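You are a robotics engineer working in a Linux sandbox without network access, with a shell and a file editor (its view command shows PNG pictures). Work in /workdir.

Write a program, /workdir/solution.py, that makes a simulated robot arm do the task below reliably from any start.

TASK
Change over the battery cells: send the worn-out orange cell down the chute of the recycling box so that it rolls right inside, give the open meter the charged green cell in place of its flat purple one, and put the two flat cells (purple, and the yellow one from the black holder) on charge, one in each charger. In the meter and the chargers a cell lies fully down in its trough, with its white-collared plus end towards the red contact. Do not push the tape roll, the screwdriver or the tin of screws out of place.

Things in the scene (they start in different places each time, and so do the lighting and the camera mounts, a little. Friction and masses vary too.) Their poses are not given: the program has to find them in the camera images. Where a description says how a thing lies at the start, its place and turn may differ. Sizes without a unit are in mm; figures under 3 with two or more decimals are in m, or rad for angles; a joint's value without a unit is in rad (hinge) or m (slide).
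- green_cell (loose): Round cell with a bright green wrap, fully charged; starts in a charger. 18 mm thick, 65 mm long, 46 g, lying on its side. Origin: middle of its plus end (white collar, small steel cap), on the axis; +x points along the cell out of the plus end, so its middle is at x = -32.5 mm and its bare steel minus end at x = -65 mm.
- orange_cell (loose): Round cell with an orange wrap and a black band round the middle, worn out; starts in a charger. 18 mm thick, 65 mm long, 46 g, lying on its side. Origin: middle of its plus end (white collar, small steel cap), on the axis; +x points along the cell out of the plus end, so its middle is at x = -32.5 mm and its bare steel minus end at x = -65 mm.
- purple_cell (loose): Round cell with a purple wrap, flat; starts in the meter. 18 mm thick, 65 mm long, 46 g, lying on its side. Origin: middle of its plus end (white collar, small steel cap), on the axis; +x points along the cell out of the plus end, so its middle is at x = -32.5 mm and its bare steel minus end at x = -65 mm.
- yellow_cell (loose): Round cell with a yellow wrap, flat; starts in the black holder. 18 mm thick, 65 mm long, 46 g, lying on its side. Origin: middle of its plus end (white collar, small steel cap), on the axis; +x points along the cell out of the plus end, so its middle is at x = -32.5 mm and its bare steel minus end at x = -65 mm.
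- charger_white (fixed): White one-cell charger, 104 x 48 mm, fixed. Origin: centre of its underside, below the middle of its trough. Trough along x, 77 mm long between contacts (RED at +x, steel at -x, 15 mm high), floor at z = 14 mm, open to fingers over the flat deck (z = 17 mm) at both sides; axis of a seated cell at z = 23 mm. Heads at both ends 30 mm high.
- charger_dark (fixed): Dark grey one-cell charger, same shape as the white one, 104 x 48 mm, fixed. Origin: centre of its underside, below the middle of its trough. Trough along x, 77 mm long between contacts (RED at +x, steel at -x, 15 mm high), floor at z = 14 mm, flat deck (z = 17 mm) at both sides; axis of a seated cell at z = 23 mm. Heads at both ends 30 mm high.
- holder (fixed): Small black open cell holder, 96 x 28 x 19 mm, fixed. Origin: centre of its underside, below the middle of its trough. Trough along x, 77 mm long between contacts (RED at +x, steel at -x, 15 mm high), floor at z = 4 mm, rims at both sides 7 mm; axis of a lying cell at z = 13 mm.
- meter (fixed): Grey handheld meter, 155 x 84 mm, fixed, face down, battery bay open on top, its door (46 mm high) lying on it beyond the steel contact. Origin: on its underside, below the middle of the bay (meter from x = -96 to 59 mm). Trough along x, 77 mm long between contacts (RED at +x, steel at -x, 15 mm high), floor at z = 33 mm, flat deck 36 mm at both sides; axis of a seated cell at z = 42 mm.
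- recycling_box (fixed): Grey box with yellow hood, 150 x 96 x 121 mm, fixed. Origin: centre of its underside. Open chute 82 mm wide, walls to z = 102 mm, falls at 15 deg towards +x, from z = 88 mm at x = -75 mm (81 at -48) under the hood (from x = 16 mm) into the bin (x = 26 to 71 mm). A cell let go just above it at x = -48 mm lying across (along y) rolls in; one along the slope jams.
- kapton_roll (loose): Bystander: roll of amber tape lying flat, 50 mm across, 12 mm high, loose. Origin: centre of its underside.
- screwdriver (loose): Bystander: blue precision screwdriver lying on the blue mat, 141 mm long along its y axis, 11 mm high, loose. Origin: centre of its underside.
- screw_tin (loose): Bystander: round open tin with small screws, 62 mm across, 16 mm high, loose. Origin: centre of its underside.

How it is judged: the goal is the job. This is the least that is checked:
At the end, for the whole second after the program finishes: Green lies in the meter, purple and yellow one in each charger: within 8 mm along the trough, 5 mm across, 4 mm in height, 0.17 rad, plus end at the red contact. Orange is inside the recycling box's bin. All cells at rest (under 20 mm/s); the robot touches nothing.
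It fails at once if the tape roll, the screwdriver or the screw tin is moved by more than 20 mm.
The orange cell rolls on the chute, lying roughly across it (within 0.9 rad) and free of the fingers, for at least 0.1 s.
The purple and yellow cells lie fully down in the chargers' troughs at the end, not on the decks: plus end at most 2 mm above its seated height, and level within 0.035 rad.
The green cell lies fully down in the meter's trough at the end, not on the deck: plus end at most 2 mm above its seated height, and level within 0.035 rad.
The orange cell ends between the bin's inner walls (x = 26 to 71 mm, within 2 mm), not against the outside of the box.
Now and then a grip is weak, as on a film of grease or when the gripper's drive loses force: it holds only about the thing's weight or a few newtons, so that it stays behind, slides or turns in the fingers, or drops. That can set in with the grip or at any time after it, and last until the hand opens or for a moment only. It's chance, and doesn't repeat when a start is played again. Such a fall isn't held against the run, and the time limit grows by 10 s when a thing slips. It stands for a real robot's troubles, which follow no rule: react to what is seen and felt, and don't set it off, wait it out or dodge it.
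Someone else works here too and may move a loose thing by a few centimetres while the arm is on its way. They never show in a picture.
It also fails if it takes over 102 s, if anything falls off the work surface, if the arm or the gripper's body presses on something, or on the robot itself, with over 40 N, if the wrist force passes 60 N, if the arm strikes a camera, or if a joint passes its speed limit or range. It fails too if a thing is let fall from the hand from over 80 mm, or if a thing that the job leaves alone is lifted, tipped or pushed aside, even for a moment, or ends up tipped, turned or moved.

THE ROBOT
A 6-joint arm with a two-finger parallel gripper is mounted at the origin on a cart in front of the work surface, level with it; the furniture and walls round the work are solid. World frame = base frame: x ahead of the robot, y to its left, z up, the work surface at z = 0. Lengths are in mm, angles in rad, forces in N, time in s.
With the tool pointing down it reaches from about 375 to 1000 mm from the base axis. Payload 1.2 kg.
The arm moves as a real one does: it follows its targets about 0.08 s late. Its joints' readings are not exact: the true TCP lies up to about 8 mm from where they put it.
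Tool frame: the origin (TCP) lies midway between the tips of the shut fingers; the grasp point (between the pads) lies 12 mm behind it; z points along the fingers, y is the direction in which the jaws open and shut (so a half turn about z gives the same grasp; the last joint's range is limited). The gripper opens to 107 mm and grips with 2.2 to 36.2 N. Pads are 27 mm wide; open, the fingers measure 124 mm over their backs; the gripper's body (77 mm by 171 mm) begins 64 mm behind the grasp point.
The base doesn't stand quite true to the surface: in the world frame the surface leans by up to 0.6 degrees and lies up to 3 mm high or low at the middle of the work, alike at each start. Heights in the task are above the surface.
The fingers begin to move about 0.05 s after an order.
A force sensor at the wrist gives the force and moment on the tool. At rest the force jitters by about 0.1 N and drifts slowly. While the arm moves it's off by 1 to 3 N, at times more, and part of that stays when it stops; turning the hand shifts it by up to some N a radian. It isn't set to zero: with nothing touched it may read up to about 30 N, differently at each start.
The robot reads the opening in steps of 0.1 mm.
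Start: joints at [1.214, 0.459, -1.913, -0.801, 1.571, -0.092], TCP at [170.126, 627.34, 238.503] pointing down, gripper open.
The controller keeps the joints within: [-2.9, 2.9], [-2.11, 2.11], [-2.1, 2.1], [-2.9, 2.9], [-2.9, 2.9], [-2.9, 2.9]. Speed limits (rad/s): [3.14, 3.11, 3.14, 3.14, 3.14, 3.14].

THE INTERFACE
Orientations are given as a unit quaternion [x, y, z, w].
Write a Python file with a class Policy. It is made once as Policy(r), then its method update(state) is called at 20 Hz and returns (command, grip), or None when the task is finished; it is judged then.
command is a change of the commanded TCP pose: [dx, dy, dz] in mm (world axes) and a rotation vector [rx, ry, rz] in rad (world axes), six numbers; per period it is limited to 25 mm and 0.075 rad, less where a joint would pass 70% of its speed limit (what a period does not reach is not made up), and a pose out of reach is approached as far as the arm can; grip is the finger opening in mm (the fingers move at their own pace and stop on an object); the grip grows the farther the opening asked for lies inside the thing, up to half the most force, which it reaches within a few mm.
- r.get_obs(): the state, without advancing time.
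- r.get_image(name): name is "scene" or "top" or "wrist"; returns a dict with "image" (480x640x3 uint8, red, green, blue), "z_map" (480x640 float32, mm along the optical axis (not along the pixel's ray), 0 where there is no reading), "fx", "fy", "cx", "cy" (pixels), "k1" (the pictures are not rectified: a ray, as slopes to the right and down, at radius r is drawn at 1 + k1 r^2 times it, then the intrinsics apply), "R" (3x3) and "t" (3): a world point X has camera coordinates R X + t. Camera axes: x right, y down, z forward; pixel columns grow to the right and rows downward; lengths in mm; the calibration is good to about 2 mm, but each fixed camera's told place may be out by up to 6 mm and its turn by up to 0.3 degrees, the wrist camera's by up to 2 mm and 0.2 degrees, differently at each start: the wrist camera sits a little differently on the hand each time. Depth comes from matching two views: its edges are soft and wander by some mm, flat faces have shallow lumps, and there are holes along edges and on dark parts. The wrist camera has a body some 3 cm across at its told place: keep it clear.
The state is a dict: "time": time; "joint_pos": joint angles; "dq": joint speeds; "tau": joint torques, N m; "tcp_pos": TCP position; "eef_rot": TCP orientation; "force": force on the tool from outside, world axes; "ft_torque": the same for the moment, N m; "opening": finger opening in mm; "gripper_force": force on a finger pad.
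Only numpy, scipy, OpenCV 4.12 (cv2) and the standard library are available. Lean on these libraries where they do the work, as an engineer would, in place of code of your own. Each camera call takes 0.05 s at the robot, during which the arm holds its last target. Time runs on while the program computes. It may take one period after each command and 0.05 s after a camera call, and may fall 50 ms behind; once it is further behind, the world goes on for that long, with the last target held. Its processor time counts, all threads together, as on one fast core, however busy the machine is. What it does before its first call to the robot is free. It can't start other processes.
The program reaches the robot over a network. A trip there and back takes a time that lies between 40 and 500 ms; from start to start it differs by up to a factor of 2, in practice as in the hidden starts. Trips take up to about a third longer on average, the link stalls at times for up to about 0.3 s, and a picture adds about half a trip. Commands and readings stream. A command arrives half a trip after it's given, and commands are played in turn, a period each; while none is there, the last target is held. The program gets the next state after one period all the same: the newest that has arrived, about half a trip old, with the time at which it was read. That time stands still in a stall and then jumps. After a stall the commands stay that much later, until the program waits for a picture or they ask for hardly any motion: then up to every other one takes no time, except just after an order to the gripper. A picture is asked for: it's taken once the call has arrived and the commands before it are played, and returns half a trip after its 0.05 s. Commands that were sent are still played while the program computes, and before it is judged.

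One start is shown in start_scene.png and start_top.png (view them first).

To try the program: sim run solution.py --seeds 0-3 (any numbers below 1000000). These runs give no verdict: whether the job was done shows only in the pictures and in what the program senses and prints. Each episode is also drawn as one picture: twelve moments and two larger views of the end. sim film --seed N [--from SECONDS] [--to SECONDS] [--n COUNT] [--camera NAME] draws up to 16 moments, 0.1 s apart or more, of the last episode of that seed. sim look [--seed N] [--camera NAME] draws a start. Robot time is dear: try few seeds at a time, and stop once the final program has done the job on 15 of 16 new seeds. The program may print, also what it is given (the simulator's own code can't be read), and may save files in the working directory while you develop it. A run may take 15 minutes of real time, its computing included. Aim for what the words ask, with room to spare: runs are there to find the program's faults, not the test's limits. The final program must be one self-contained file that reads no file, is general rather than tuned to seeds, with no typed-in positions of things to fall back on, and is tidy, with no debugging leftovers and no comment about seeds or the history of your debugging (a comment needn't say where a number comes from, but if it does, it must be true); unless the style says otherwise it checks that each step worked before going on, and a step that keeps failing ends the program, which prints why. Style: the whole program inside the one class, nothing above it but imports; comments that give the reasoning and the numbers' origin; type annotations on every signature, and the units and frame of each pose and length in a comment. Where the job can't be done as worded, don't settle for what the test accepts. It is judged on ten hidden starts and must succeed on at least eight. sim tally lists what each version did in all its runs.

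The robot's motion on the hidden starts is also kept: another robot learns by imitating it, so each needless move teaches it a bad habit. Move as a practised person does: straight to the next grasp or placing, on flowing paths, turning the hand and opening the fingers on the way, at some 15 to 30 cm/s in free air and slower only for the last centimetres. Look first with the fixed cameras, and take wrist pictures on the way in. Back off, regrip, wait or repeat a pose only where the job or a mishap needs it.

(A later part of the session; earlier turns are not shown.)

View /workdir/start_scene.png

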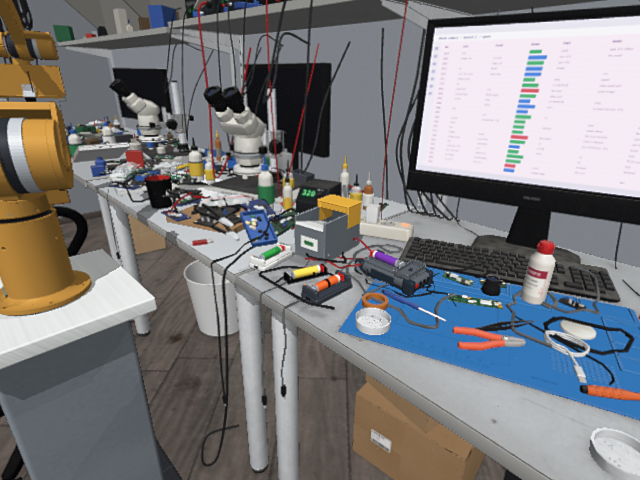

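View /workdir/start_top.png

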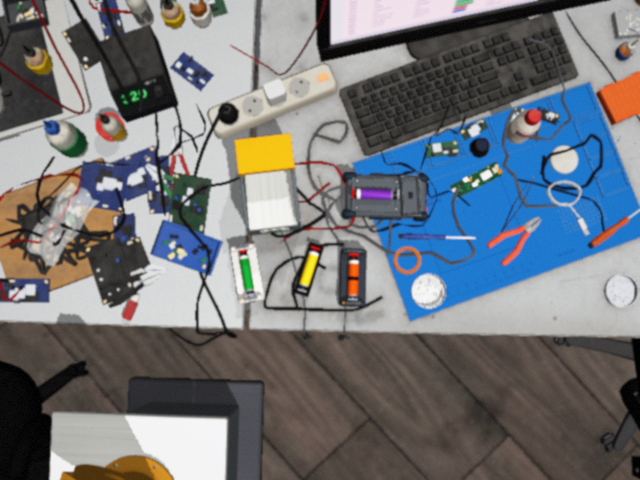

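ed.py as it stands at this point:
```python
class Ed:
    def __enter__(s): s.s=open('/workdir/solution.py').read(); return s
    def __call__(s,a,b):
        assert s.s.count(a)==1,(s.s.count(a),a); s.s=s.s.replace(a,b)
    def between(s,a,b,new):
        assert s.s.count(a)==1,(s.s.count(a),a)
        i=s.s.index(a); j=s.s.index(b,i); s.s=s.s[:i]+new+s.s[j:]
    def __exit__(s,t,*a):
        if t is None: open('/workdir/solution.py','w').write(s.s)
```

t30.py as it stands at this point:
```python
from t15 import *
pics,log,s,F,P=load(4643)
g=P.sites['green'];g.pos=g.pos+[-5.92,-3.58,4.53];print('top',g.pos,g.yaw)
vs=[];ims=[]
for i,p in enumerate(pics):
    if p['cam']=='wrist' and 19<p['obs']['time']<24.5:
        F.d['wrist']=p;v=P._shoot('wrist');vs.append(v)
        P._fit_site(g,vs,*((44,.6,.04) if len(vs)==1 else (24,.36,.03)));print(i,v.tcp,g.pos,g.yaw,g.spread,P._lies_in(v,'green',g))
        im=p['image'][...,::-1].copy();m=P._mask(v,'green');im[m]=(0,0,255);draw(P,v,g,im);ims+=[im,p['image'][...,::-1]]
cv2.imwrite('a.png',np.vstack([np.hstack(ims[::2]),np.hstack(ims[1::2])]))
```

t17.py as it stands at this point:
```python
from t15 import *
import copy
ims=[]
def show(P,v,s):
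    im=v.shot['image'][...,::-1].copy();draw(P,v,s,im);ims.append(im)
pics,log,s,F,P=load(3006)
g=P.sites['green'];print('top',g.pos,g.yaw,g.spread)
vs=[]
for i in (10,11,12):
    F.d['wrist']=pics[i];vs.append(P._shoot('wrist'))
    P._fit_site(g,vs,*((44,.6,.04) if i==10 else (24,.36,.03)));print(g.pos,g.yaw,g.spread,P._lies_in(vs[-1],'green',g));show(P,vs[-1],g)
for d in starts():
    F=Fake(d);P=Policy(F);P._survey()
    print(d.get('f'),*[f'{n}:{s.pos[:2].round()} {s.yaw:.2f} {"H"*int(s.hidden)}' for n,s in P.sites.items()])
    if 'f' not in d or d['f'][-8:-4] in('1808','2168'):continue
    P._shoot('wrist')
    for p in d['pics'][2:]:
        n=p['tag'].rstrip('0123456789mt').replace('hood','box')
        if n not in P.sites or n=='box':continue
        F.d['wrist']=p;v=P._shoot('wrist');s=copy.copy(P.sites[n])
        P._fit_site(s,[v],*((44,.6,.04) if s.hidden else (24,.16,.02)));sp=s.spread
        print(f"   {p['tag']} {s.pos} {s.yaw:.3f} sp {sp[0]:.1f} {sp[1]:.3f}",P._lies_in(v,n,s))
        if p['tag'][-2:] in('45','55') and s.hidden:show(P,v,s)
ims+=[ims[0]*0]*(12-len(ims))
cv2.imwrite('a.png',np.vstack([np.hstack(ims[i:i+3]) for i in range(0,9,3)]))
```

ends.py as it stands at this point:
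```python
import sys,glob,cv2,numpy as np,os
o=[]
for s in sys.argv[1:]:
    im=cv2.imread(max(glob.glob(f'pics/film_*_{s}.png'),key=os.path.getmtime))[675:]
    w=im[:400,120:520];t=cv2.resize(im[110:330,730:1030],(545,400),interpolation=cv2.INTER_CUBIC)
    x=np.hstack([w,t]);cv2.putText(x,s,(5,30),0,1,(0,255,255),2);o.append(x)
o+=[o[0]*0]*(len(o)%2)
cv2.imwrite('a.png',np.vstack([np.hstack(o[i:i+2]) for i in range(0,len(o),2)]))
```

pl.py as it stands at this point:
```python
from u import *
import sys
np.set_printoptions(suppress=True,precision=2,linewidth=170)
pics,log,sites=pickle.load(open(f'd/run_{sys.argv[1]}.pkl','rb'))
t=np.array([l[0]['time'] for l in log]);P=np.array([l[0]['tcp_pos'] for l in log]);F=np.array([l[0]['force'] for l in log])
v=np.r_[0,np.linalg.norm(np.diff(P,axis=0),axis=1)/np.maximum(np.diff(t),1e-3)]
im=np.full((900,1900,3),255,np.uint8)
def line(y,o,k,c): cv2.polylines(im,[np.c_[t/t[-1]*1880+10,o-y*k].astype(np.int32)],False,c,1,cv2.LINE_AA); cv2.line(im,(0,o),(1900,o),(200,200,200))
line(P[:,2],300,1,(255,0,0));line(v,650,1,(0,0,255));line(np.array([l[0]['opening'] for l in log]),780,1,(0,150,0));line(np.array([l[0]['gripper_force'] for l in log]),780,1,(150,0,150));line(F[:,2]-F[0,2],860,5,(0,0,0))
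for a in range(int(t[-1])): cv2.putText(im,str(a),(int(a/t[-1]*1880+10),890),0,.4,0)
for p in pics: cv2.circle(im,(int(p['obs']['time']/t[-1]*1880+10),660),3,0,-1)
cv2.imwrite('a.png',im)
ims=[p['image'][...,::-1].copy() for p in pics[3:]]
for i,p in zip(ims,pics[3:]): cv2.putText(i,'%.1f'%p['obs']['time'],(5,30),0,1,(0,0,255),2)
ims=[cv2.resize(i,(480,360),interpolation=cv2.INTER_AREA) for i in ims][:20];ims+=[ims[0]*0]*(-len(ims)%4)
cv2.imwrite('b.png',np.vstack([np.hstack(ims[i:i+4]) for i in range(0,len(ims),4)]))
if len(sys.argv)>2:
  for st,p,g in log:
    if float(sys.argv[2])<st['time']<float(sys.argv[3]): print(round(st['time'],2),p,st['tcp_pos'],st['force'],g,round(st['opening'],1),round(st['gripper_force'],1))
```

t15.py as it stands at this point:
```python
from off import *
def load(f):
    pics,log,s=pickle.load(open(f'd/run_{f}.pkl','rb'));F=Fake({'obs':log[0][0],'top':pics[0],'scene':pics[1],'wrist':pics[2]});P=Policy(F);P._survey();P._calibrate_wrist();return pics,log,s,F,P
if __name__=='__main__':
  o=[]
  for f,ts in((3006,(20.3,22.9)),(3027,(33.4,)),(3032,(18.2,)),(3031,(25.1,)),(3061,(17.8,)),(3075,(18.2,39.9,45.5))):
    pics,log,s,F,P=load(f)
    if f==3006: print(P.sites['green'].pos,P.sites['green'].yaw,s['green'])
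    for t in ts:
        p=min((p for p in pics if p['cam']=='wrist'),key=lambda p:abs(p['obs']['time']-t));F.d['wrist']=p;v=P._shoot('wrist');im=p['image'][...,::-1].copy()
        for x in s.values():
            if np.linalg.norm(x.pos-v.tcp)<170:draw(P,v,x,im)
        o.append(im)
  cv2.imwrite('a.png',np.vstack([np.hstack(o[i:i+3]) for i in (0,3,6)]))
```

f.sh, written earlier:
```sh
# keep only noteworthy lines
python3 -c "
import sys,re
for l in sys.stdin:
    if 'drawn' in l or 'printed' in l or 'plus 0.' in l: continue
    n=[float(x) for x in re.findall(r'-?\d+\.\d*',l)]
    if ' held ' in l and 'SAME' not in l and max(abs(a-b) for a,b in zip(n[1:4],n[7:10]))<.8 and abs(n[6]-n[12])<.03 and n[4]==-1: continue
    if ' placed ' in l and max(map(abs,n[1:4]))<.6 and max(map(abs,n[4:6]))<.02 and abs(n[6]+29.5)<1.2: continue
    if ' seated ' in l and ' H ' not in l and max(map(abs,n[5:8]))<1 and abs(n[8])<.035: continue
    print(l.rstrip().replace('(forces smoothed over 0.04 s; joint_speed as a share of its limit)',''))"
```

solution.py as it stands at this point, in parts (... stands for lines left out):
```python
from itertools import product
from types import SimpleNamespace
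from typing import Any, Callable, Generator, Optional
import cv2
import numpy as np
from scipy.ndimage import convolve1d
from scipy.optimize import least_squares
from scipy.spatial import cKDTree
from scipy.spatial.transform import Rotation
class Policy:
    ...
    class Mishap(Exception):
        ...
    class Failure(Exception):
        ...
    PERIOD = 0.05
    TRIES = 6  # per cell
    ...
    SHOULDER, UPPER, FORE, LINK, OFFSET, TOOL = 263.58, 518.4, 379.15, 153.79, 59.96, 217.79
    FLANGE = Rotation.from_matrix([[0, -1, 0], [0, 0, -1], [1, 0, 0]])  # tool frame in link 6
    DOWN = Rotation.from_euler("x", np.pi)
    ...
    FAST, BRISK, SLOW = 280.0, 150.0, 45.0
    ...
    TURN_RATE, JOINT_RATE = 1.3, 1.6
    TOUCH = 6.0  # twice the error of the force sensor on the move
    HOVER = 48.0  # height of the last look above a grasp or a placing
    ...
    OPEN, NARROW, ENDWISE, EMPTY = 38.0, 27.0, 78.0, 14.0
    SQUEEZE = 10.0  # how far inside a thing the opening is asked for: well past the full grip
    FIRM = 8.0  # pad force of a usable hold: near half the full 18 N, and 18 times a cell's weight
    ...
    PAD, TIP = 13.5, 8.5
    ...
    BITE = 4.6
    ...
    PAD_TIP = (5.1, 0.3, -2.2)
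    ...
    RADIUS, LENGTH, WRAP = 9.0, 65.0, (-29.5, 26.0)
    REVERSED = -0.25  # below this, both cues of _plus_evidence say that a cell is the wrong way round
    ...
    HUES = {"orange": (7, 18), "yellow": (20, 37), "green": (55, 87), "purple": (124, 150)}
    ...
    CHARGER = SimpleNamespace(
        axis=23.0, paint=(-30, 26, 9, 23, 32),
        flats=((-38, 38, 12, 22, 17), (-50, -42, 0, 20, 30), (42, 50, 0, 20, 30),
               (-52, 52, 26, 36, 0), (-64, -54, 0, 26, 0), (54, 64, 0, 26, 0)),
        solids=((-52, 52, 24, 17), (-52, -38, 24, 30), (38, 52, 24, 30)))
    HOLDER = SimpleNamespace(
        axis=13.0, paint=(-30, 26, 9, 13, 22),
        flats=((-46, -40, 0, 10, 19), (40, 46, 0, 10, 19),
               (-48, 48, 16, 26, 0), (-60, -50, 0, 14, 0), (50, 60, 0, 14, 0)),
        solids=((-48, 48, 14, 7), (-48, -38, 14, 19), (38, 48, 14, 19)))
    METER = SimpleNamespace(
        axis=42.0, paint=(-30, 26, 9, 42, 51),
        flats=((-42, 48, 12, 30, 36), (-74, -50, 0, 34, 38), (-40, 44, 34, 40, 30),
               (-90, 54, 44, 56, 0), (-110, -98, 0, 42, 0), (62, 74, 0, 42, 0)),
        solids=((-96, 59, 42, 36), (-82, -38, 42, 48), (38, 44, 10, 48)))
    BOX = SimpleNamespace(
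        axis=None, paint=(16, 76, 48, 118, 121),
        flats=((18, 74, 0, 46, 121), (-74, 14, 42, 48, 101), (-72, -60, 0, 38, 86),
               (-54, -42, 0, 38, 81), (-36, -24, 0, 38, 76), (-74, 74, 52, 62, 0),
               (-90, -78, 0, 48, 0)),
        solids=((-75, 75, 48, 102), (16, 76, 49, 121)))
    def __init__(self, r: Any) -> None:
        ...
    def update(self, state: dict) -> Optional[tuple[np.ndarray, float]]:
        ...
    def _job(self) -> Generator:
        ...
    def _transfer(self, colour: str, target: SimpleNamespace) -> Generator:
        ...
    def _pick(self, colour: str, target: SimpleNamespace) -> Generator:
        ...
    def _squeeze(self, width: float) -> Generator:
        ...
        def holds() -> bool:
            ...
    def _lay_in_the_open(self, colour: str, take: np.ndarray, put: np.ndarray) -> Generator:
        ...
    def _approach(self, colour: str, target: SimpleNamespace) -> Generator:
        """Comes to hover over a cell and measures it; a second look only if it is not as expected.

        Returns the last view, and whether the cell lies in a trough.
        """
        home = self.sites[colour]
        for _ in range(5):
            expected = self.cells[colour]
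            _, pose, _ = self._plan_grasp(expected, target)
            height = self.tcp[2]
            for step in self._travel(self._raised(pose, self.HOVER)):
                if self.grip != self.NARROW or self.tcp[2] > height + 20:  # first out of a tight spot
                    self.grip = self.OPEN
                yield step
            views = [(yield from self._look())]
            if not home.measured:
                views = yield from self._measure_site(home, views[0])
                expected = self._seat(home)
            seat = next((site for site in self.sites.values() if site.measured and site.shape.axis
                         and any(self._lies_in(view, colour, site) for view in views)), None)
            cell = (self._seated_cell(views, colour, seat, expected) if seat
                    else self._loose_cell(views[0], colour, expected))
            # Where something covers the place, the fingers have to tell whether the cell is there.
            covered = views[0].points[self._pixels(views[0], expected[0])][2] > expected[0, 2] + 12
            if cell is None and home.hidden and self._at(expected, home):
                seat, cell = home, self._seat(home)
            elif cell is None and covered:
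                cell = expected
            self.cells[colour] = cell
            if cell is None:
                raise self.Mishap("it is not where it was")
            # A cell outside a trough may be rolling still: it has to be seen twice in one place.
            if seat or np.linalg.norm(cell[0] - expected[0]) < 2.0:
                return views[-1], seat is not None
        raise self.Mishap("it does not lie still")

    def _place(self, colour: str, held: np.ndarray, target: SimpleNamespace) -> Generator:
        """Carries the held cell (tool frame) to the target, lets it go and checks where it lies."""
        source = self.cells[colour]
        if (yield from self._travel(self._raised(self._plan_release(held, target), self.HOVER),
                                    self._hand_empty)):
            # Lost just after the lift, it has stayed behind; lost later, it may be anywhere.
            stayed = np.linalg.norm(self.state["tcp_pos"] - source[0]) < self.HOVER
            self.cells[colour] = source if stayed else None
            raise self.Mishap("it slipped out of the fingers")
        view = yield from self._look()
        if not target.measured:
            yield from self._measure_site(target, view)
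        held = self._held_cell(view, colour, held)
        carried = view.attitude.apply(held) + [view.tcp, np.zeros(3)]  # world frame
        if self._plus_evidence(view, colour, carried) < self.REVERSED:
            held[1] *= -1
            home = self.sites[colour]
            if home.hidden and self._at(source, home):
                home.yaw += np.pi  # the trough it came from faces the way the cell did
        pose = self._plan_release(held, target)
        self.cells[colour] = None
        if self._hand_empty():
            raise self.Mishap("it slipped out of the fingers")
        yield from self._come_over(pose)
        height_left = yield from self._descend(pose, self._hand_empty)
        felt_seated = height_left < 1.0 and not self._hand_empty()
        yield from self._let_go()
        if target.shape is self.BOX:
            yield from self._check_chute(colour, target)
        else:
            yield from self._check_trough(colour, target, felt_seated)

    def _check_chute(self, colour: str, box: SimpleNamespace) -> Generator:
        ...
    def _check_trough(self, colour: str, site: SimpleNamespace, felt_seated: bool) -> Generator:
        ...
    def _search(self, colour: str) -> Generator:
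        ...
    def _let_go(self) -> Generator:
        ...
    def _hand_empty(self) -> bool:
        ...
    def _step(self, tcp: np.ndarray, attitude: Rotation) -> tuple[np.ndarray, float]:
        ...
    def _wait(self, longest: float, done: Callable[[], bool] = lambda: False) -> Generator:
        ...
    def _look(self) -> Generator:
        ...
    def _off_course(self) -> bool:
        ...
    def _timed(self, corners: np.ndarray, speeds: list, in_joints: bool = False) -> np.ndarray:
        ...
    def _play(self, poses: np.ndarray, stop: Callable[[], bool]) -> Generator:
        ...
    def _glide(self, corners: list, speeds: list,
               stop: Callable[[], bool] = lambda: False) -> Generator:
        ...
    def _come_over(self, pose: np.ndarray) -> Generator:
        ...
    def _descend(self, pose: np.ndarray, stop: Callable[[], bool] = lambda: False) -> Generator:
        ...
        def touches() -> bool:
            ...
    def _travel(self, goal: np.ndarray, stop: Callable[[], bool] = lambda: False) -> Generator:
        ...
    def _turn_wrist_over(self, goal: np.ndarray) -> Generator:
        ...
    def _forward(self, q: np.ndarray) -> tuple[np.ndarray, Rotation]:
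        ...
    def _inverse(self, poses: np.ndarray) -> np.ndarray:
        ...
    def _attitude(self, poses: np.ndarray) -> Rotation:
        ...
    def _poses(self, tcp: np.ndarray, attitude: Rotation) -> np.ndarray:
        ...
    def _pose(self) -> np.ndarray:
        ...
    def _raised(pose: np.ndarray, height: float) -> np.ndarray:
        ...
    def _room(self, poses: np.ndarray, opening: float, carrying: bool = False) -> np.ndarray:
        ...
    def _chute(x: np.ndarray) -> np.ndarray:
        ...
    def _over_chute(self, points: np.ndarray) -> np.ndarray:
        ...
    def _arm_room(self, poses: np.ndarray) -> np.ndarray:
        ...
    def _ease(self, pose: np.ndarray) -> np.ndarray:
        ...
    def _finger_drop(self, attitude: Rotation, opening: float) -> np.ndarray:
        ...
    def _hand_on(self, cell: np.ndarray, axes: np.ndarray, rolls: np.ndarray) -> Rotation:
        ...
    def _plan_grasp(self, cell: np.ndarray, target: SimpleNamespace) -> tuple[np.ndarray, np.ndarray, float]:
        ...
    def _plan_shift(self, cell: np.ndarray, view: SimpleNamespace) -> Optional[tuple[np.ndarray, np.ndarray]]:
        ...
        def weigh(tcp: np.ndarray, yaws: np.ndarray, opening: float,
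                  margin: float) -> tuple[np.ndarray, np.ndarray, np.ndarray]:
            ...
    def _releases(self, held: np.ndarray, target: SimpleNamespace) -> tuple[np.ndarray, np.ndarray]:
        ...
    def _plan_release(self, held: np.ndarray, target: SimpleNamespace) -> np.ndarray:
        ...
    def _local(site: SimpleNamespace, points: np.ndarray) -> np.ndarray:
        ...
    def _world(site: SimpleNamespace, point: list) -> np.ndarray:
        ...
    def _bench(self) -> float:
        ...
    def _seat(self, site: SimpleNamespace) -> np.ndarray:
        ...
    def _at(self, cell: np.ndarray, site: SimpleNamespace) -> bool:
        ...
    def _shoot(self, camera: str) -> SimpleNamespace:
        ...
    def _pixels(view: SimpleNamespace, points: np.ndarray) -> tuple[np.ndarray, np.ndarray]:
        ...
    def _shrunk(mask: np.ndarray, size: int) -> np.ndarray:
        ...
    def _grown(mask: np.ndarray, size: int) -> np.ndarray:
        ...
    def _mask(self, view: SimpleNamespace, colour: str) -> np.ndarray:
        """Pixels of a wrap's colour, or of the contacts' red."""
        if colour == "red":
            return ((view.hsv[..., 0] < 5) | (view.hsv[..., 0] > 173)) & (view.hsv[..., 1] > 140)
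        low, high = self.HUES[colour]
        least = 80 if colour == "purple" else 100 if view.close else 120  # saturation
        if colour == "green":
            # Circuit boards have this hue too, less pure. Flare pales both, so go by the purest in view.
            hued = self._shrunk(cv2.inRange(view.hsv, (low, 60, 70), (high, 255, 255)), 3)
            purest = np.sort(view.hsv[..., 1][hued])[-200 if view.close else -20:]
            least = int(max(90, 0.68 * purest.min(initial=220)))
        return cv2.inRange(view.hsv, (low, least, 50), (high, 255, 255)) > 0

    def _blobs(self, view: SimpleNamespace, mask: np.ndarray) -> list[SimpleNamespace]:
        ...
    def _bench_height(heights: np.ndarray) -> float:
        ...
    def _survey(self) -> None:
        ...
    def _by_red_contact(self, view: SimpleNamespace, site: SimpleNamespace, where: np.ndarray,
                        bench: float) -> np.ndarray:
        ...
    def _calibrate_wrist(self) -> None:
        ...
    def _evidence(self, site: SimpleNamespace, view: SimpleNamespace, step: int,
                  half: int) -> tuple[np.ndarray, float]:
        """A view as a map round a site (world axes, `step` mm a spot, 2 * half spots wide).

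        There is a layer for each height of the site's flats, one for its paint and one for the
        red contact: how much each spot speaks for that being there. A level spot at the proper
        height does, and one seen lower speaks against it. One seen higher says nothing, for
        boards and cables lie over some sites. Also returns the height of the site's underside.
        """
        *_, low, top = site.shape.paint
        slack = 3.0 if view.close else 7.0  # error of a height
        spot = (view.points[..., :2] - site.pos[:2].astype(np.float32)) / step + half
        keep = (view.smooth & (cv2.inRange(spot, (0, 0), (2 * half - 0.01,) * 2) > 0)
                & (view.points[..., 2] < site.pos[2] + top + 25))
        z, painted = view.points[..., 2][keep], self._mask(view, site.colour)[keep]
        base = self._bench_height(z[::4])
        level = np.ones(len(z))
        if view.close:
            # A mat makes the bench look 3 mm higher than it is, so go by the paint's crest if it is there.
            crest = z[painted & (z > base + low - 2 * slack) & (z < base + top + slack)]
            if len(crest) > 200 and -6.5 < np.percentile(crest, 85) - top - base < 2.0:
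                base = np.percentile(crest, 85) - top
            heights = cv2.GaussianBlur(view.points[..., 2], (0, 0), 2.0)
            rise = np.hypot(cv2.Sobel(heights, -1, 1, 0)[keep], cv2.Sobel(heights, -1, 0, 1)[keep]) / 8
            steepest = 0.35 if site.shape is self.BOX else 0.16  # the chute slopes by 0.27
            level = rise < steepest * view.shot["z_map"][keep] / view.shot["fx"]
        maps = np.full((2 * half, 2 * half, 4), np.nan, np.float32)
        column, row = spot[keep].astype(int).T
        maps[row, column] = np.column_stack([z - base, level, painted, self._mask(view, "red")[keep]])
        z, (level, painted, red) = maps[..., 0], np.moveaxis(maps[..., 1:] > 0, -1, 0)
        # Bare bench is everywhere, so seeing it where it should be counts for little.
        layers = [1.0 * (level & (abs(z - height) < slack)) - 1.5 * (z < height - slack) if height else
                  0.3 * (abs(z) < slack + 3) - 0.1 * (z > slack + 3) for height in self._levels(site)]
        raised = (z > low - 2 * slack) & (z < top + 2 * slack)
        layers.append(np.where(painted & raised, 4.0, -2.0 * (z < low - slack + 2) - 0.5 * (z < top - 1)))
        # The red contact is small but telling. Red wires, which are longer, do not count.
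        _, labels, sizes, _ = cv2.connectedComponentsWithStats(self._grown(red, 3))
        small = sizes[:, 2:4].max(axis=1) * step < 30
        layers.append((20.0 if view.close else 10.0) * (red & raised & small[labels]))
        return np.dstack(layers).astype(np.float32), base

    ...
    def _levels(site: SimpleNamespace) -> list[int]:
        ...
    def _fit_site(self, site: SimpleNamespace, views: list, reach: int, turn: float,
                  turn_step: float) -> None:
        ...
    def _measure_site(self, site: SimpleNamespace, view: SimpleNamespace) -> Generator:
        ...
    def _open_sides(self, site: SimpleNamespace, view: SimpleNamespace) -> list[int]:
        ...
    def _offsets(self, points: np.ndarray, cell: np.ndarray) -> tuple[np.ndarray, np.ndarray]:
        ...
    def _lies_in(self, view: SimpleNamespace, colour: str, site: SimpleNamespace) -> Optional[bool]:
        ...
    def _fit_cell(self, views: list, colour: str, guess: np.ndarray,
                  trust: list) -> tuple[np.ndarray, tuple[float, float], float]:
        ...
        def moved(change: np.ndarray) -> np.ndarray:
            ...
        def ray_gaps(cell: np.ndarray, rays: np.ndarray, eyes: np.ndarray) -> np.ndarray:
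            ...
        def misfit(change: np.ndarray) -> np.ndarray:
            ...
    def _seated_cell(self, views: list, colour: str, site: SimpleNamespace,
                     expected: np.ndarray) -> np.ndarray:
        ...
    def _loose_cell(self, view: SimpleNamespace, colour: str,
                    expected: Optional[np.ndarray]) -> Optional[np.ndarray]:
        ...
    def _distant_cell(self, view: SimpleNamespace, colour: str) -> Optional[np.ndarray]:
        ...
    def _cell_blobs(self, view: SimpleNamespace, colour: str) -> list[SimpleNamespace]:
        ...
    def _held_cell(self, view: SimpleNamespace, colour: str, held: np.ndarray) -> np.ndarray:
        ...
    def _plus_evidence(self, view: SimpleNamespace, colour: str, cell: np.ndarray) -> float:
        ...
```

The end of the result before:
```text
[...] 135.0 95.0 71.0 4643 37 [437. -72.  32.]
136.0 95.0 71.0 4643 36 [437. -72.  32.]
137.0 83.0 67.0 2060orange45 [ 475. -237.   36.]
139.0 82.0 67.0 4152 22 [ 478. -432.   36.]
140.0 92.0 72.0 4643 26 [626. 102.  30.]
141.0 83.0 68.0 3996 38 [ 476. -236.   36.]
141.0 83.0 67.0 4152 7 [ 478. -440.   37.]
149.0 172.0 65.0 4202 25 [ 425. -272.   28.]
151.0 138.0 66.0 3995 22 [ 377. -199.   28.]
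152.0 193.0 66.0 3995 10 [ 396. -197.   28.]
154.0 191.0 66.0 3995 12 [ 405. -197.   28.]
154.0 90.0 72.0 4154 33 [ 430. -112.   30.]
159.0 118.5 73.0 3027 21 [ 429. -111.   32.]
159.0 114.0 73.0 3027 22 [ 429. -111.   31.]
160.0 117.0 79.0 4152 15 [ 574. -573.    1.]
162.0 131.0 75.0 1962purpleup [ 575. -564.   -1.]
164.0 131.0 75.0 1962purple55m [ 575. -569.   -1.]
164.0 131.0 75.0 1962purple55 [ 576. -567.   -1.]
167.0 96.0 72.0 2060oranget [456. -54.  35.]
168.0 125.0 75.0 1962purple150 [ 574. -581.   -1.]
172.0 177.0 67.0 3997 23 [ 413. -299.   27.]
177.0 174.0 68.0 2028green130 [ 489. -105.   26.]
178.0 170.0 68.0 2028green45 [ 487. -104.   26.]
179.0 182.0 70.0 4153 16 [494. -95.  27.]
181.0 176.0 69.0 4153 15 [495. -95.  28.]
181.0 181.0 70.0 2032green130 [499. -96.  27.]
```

```bash
cd /workdir && python3 - <<'E'
from ed import Ed
with Ed() as rep:
    rep('''            least = int(max(90, 0.68 * purest.min(initial=220)))
''','''            least = int(max(90, 0.68 * purest.min(initial=220)))
            if view.close and self.sites[colour].hidden and purest.min(initial=220) < 143:
                least = 143  # no wrap in view: in pictures it reached 149 or more, things covering it 141
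''')
E
python3 t30.py; python3 t17.py | diff - after3.txt | cut -c1-150
```

```bash
cd /workdir && python3 t30.py >/dev/null
```

View /workdir/a.png

```text
top [461.87 -94.77  -4.97] 0.08736113924604752
9 [461.37 -94.8   66.13] [467.68 -54.64  -3.5 ] 0.4568531509487447 (np.float64(24.172620566343102), np.float64(0.5213373410674222)) None
10 [ 591.51 -146.16  147.83] [466.67 -70.27  -3.5 ] 0.2390346361574841 (np.float64(7.7791719644316), np.float64(0.23274487320571785)) None
11 [519.29  19.96 147.92] [466.96 -71.36  -3.5 ] -0.04624383673160838 (np.float64(2.732689380996561), np.float64(0.05740078467613874)) None
2,4c2,4
< [457.42 -90.61  -3.5 ] -0.024472637327169037 (np.float64(4.464890706669891), np.float64(0.1316198928098588)) None
< [456.12 -86.86  -3.5 ] -0.12699420812509982 (np.float64(3.589572372588932), np.float64(0.09604632637872829)) None
< [455.88 -85.85  -3.5 ] -0.14865370424500152 (np.float64(3.373773175065054), np.float64(0.08817091775938533)) None
---
> [457.41 -92.74  -3.5 ] 0.03082479480634726 (np.float64(6.032964238123158), np.float64(0.16640535073853507)) None
> [456.1  -87.16  -3.5 ] -0.11827243684547374 (np.float64(4.020347633354322), np.float64(0.10727346704427206)) None
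> [455.93 -86.14  -3.5 ] -0.14569281070946902 (np.float64(3.309440046971296), np.float64(0.08751793116983402)) None
```

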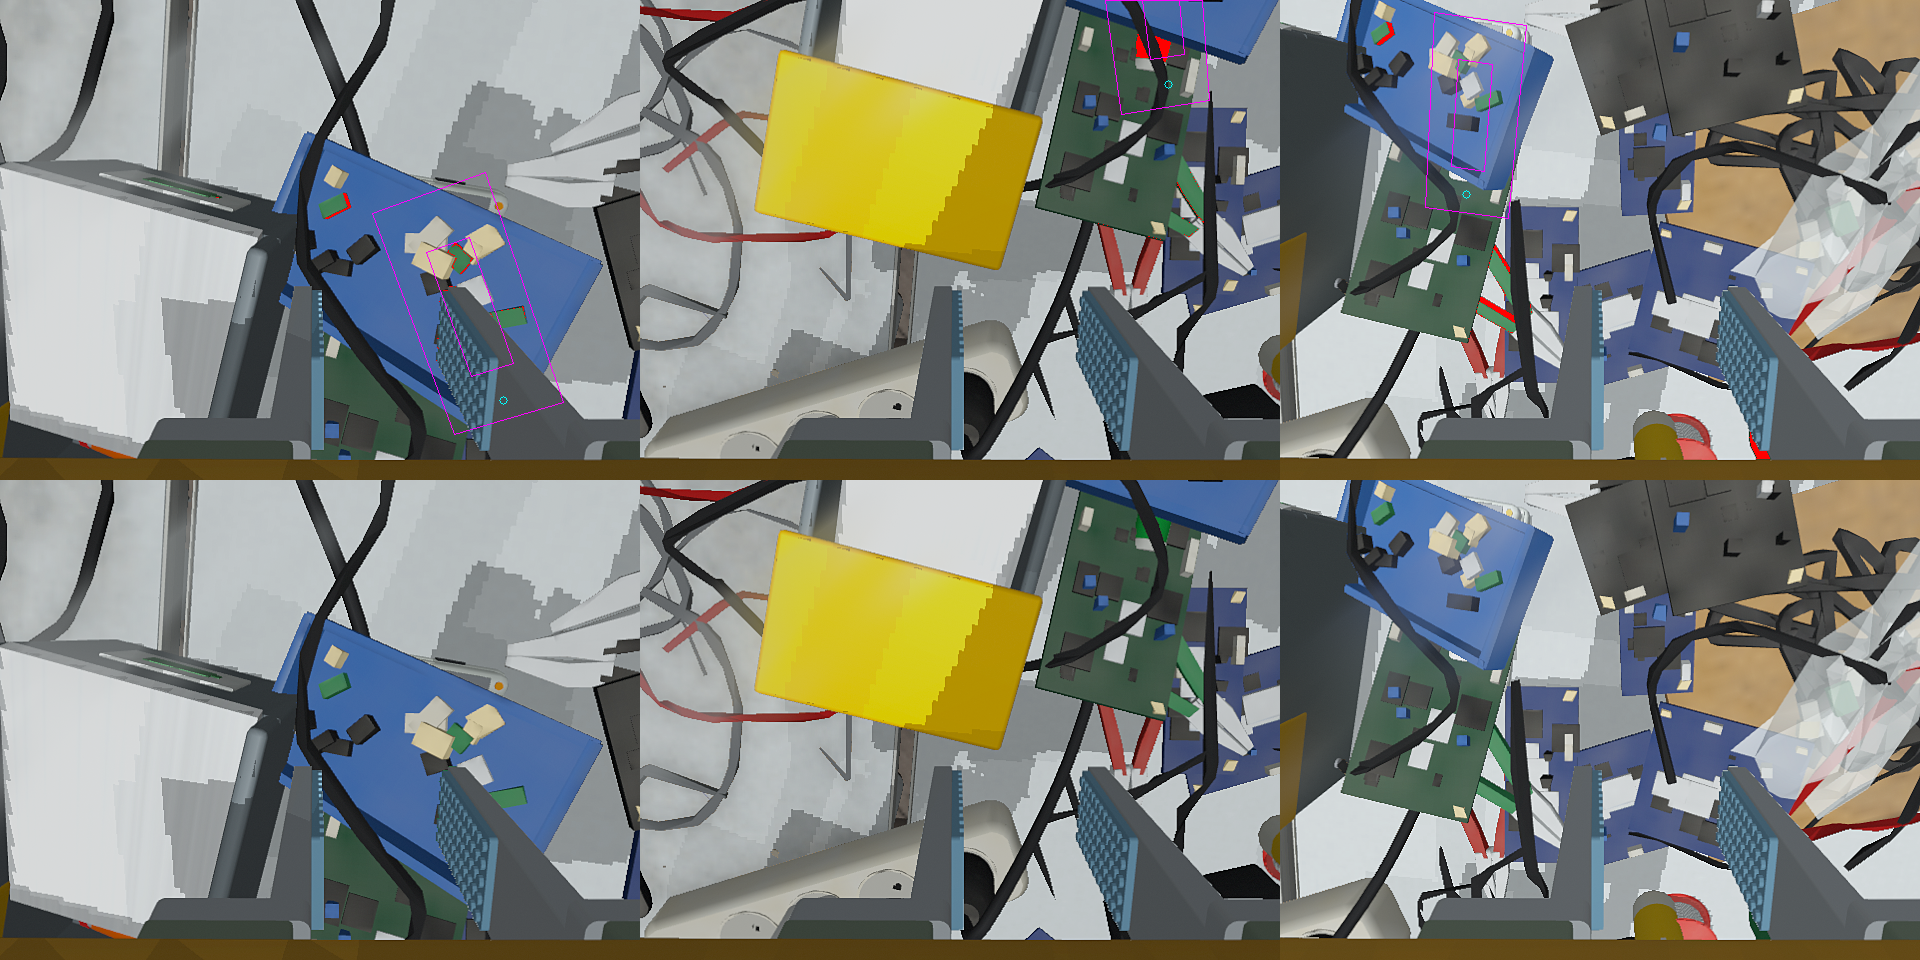

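```bash
cd /workdir && sim run dev.py --seeds 201,105 > o2.txt; bash f.sh < o2.txt | cut -c1-170; python3 ends.py 200 202 203 204 205 206 207 201
```

View /workdir/a.png

```text
seed 201: ran (36.64 s, 0.46 s of it while the program computed)
  peaks : {'wrist_N': 2.1, 'joint_speed': 0.5}
    17.9 down [ 383.03 -383.84   15.32    3.06    0.      0.01] left 0.0 dF [ 0.46 -0.52 -0.27] room [1.71] [115.99]
    21.9 loose green None
    26.7 held [ 0.   0.  -4.6 -1.   0.   0. ] -> [-1.4  -0.25 -3.65 -1.   -0.   -0.  ]
    31.1 down [ 408.97 -310.78    4.58    3.22    0.      0.  ] left 0.0 dF [-0.41  0.29 -0.1 ] room [-0.12] [113.12]
    34.5 placed yellow [0. 0. 0.] yaw 0.000 pitch 0.000 [0. 0.]
    All four cells are in place after 35.3 s.
    pid 4782 mount [ 0.24  1.07 -0.46] top [-6.06 -3.57  4.7 ]
seed 105: ran (35.91 s, 0.82 s of it while the program computed)
  peaks : {'wrist_N': 5.06, 'joint_speed': 0.5}
    20.8 loose green None
    25.6 held [ 0.   0.  -4.6 -1.   0.   0. ] -> [-2.83 -0.07 -5.26 -1.   -0.    0.05]
    26.8 down [ 547.11 -442.15   32.15    4.71    0.05   -0.  ] left 0.0 dF [ 0.32 -0.43  0.4 ] room [0.7] [8.1]
    33.8 placed yellow [ 0.  0. -0.] yaw 0.000 pitch 0.000 [0. 0.]
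    All four cells are in place after 34.6 s.
    pid 4784 mount [-0.55 -0.97  0.6 ] top [ -9.55 -11.12   2.67]
2 run
```

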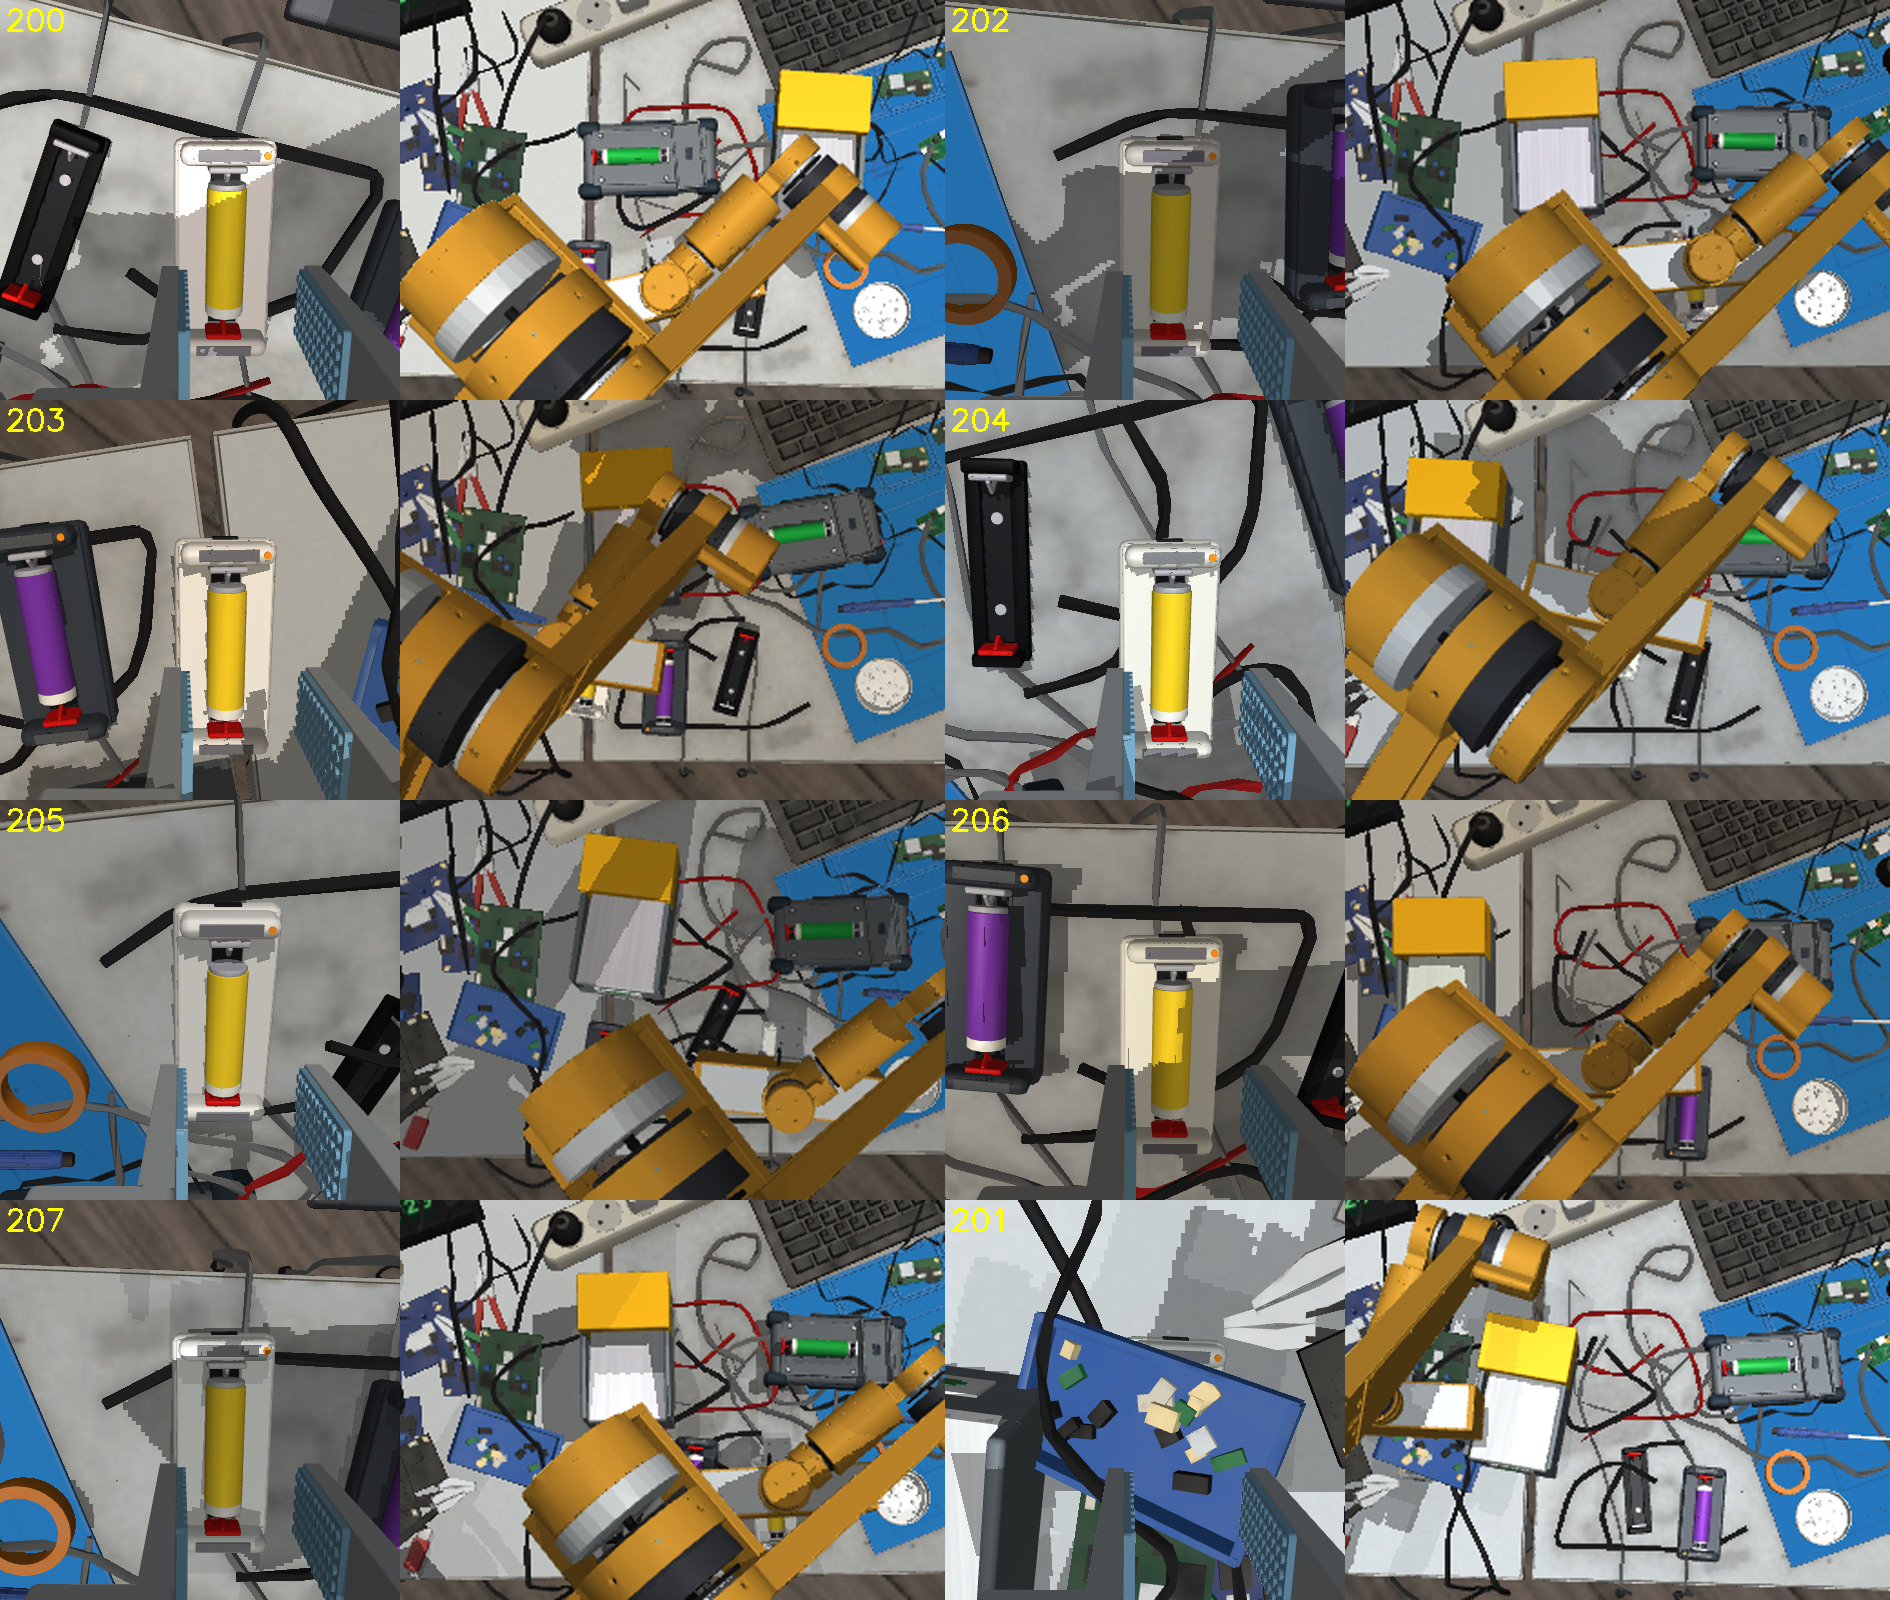

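```bash
cd /workdir && sim run dev.py --seeds 205 > o2.txt; cut -c1-170 o2.txt; python3 pl.py $(grep -o 'pid [0-9]*' o2.txt | cut -d' ' -f2) >/dev/null
```

View /workdir/a.png

```text
seed 205: ran (37.13 s, 0.56 s of it while the program computed)
  peaks (forces smoothed over 0.04 s; joint_speed as a share of its limit): {'wrist_N': 1.69, 'joint_speed': 0.46}
  printed:
    5.9 seated orange [ 401.58 -186.13   19.46] -0.19 d [-0.01 -0.03 -0.03] 0.01 [0.53 0.02]  1
    9.4 held [ 0.   0.  -4.6 -1.   0.   0. ] -> [-0.41 -0.1  -4.35 -1.   -0.    0.  ] 
    12.9 seated purple [ 545.98 -428.64   36.87] 1.58 d [ 0. -0. -0.] 0.01 [0.66 0.01]  1
    16.4 held [ 0.   0.  -4.6 -1.   0.   0. ] -> [ 0.3  -0.06 -4.48 -1.   -0.   -0.  ] 
    17.8 placed purple [ 0.    0.04 -0.02] yaw 0.001 pitch -0.009 [-29.64  25.63]
    19.3 seated green [ 398.96 -381.11   19.12] -0.12 d [-0.06 -0.45 -0.07] 0.01 [0.59 0.02]  1
    22.6 held [ 0.   0.  -4.6 -1.   0.   0. ] -> [-0.31 -0.18 -4.39 -1.   -0.    0.01] 
    22.6 plus 0.02
    24.1 plus 0.13
    24.1 placed green [-0.    0.01 -0.2 ] yaw 0.000 pitch 0.001 [-29.47  25.55]
    26.6 seated yellow [ 448.3  -310.28    8.96] 2.63 d [-0.02 -0.04 -0.05] 0.00 [0.71 0.02]  1
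    27.7 down [ 448.3  -310.28    7.04    2.63   -0.1    -0.17] left -0.0 dF [ 0.51 -0.38  0.38] room [1.1] [102.66]
    30.7 held [-0.38  0.   -1.88  0.98 -0.   -0.2 ] -> [-0.7  -0.23 -1.85  0.98  0.   -0.2 ] 
    30.7 plus -0.45
    34.7 down [ 398.29 -380.79   17.77    3.03   -0.02   -0.2 ] left 0.0 dF [0.39 0.02 0.09] room [1.64] [113.48]
    35.0 placed yellow [-0.    0.06  0.  ] yaw -0.001 pitch -0.004 [-26.37  28.92]
    All four cells are in place after 35.8 s.
    pid 4841 mount [-1.69  1.69  0.91] top [-3.08 -3.44 -6.01]
seed 205 drawn, picture: /workdir/pics/film_85_205.png
1 run
```

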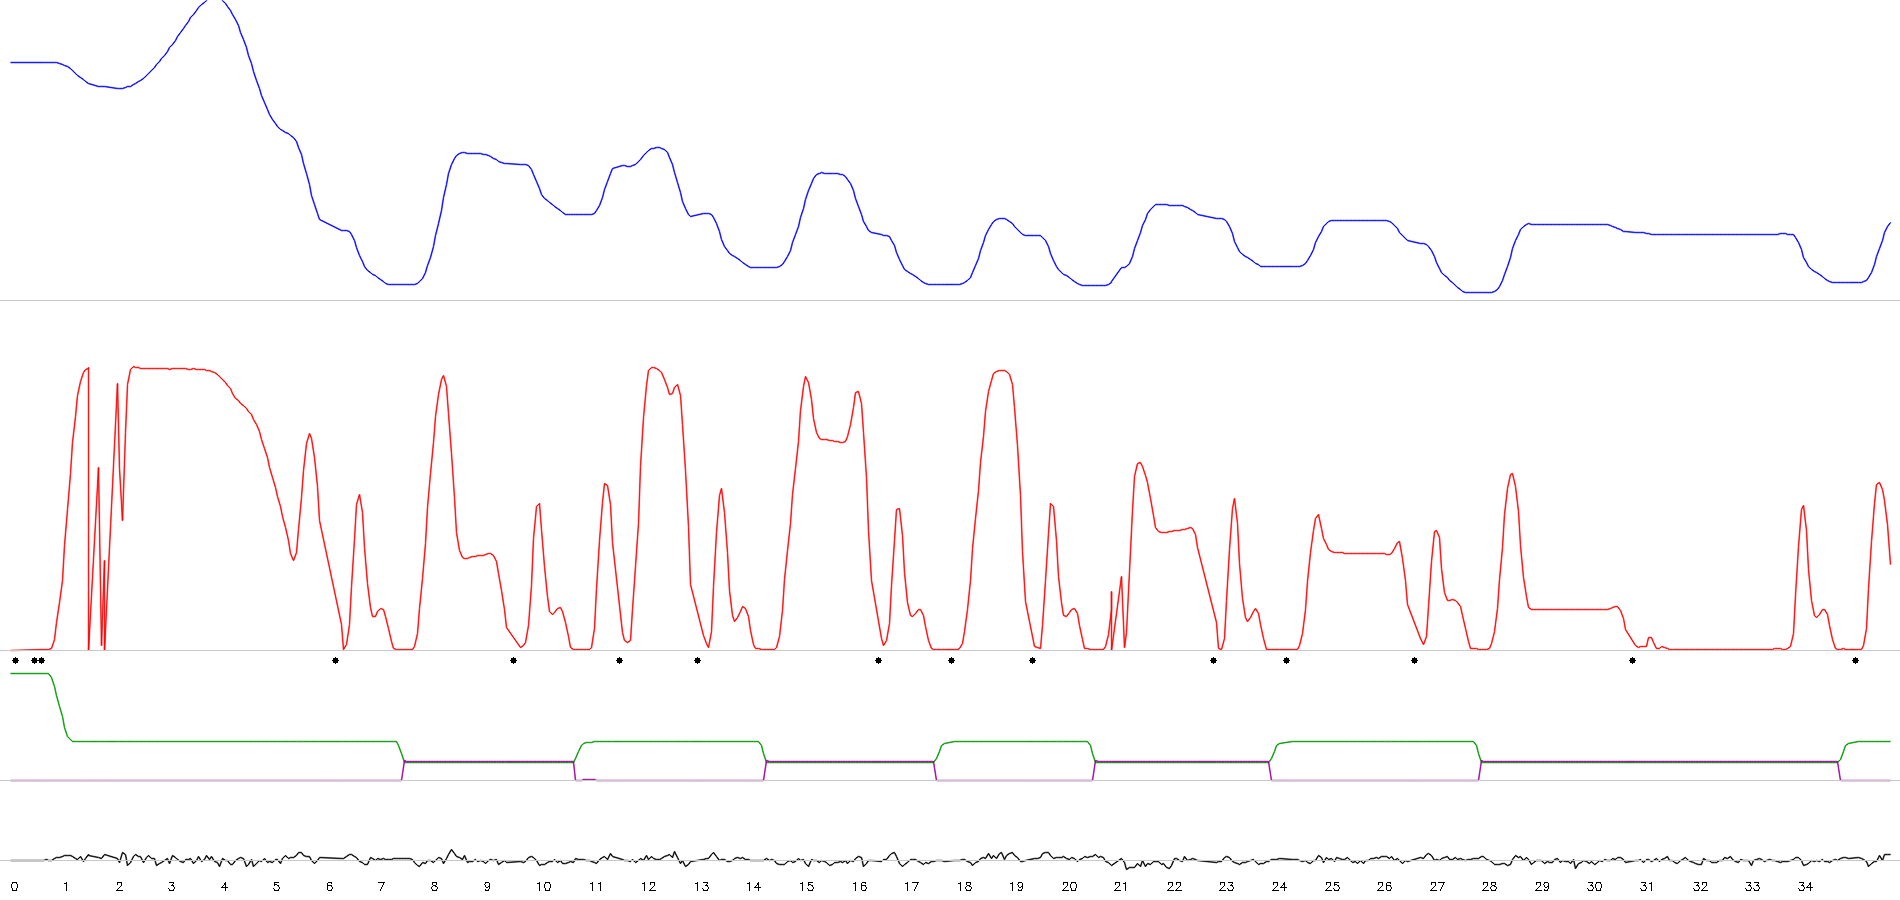

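```bash
cd /workdir && cat > t32.py <<'E'
from t15 import *
pics,log,s,F,P=load(4841);y=P.sites['yellow'];print(y.pos,y.yaw,y.spread)
v=P.overview;e,b=P._evidence(y,v,2,40)
r,c=P._pixels(v,y.pos+[0,0,15.]);im=v.shot['image'][r-30:r+30,c-30:c+30,::-1].copy();m=im.copy();m[P._mask(v,'red')[r-30:r+30,c-30:c+30]]=(255,0,255)
cv2.imwrite('a.png',np.hstack([cv2.resize(x,(480,480),interpolation=0) for x in(im,m,np.dstack([np.clip(e[...,-1].T[::-1,::-1]*25,0,255).astype(np.uint8)]*3))]))
p=min((p for p in pics if p['cam']=='wrist'),key=lambda p:abs(p['obs']['time']-26.6));F.d['wrist']=p;w=P._shoot('wrist')
print(P._plus_evidence(w,'yellow',P._seat(s['yellow'])),s['yellow'].yaw)
E
python3 t32.py
```

View /workdir/a.png

```text
[ 451.73 -306.91    3.5 ] 2.6376660133098464 (np.float64(1.8174726757264843), np.float64(0.06776431200896761))
-0.37720623049159396 2.6344648508407005
```

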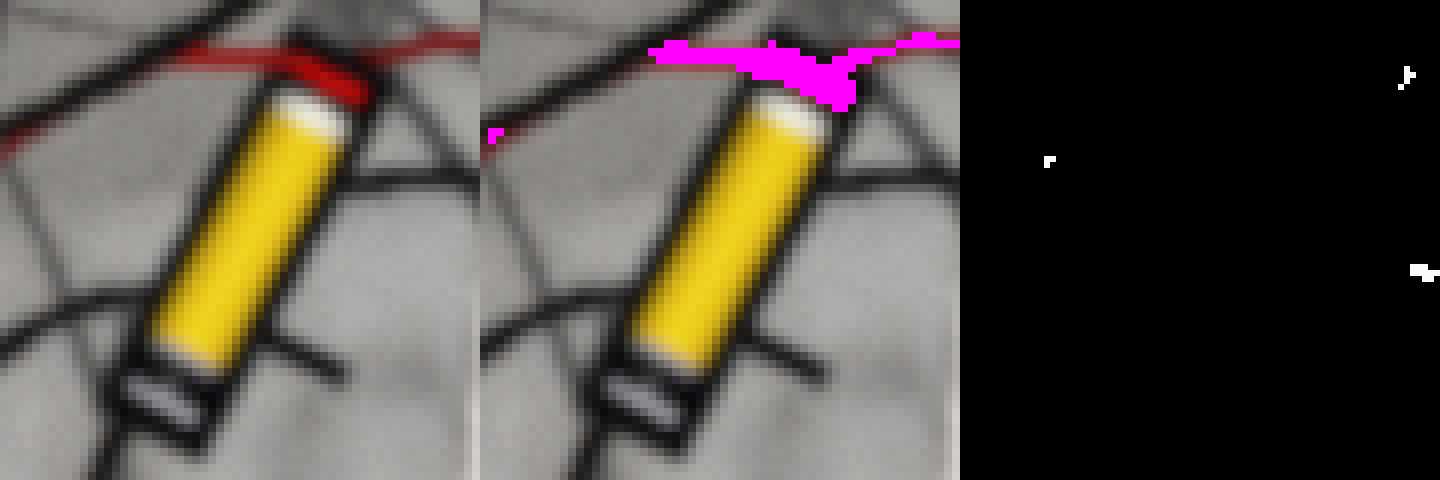

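```bash
cd /workdir && python3 - <<'E'
from ed import Ed
with Ed() as rep:
    rep('''        # The red contact is small but telling. Red wires, which are longer, do not count.
''','''        # The red contact is small but telling. A longer red patch counts for less: it is a wire,
        # though it may run into the contact.
''')
    rep("layers.append((20.0 if view.close else 10.0) * (red & raised & small[labels]))",
        "layers.append(np.where(small[labels], 20.0 if view.close else 10.0, 4.0) * (red & raised))")
    rep('''                views = yield from self._measure_site(home, views[0])
''','''                views = yield from self._measure_site(home, views[0])
                if self._plus_evidence(views[0], colour, self._seat(home)) < self.REVERSED:
                    home.yaw += np.pi  # from afar its two ends were mistaken for each other
''')
    rep('''            if home.hidden and self._at(source, home):
                home.yaw''','''            if self._at(source, home):
                home.yaw''')
E
python3 t32.py; python3 t17.py > after4.txt; python3 - <<'E'
import re
for a,b in zip(open('after3.txt'),open('after4.txt')):
    x,y=([float(v) for v in re.findall(r'-?\d+\.\d*',l)] for l in (a,b))
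    if len(x)!=len(y) or max(abs(p-q) for p,q in zip(x,y))>1.1 or a.count('H')!=b.count('H') or a.count('True')!=b.count('True'): print(a,b)
E
cat > t33.py <<'E'
from t15 import *
lo=[]
for f in sorted(glob.glob('d/run_*')):
    try: pics,log,s,F,P=load(f[6:-4])
    except Exception as e: continue
    bad=[n for n,x in P.sites.items() if abs(np.angle(np.exp(1j*(x.yaw-(1.6 if n=='purple' else 0)))))>.7]
    if bad:print(f,bad)
    for n,x in s.items():
        if not x.shape.axis or not x.measured or f[6:-4]=='4841':continue
        for p in pics[3:]:
            if p['cam']=='wrist' and p['obs']['opening']>30 and np.linalg.norm(p['obs']['tcp_pos']-x.pos-[0,0,x.shape.axis+44])<16:
                F.d['wrist']=p;lo.append(round(P._plus_evidence(P._shoot('wrist'),n,P._seat(x)),2));break
print(len(lo),sorted(lo)[:20])
E
python3 t33.py
```

```text
[ 455.24 -308.71    3.5 ] -0.45545217138418637 (np.float64(1.6230109611426562), np.float64(0.05414808833655287))
-0.37720623049159396 2.6344648508407005
[457.41 -92.74  -3.5 ] 0.03082479480634726 (np.float64(6.032964238123158), np.float64(0.16640535073853507)) None
 [457.42 -90.61  -3.5 ] -0.024472637327169037 (np.float64(4.464890706669891), np.float64(0.1316198928098588)) None

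88 [-0.1, -0.06, -0.03, 0.0, 0.0, 0.0, 0.06, 0.07, 0.07, 0.09, 0.12, 0.18, 0.21, 0.22, 0.22, 0.23, 0.26, 0.27, 0.27, 0.28]
```

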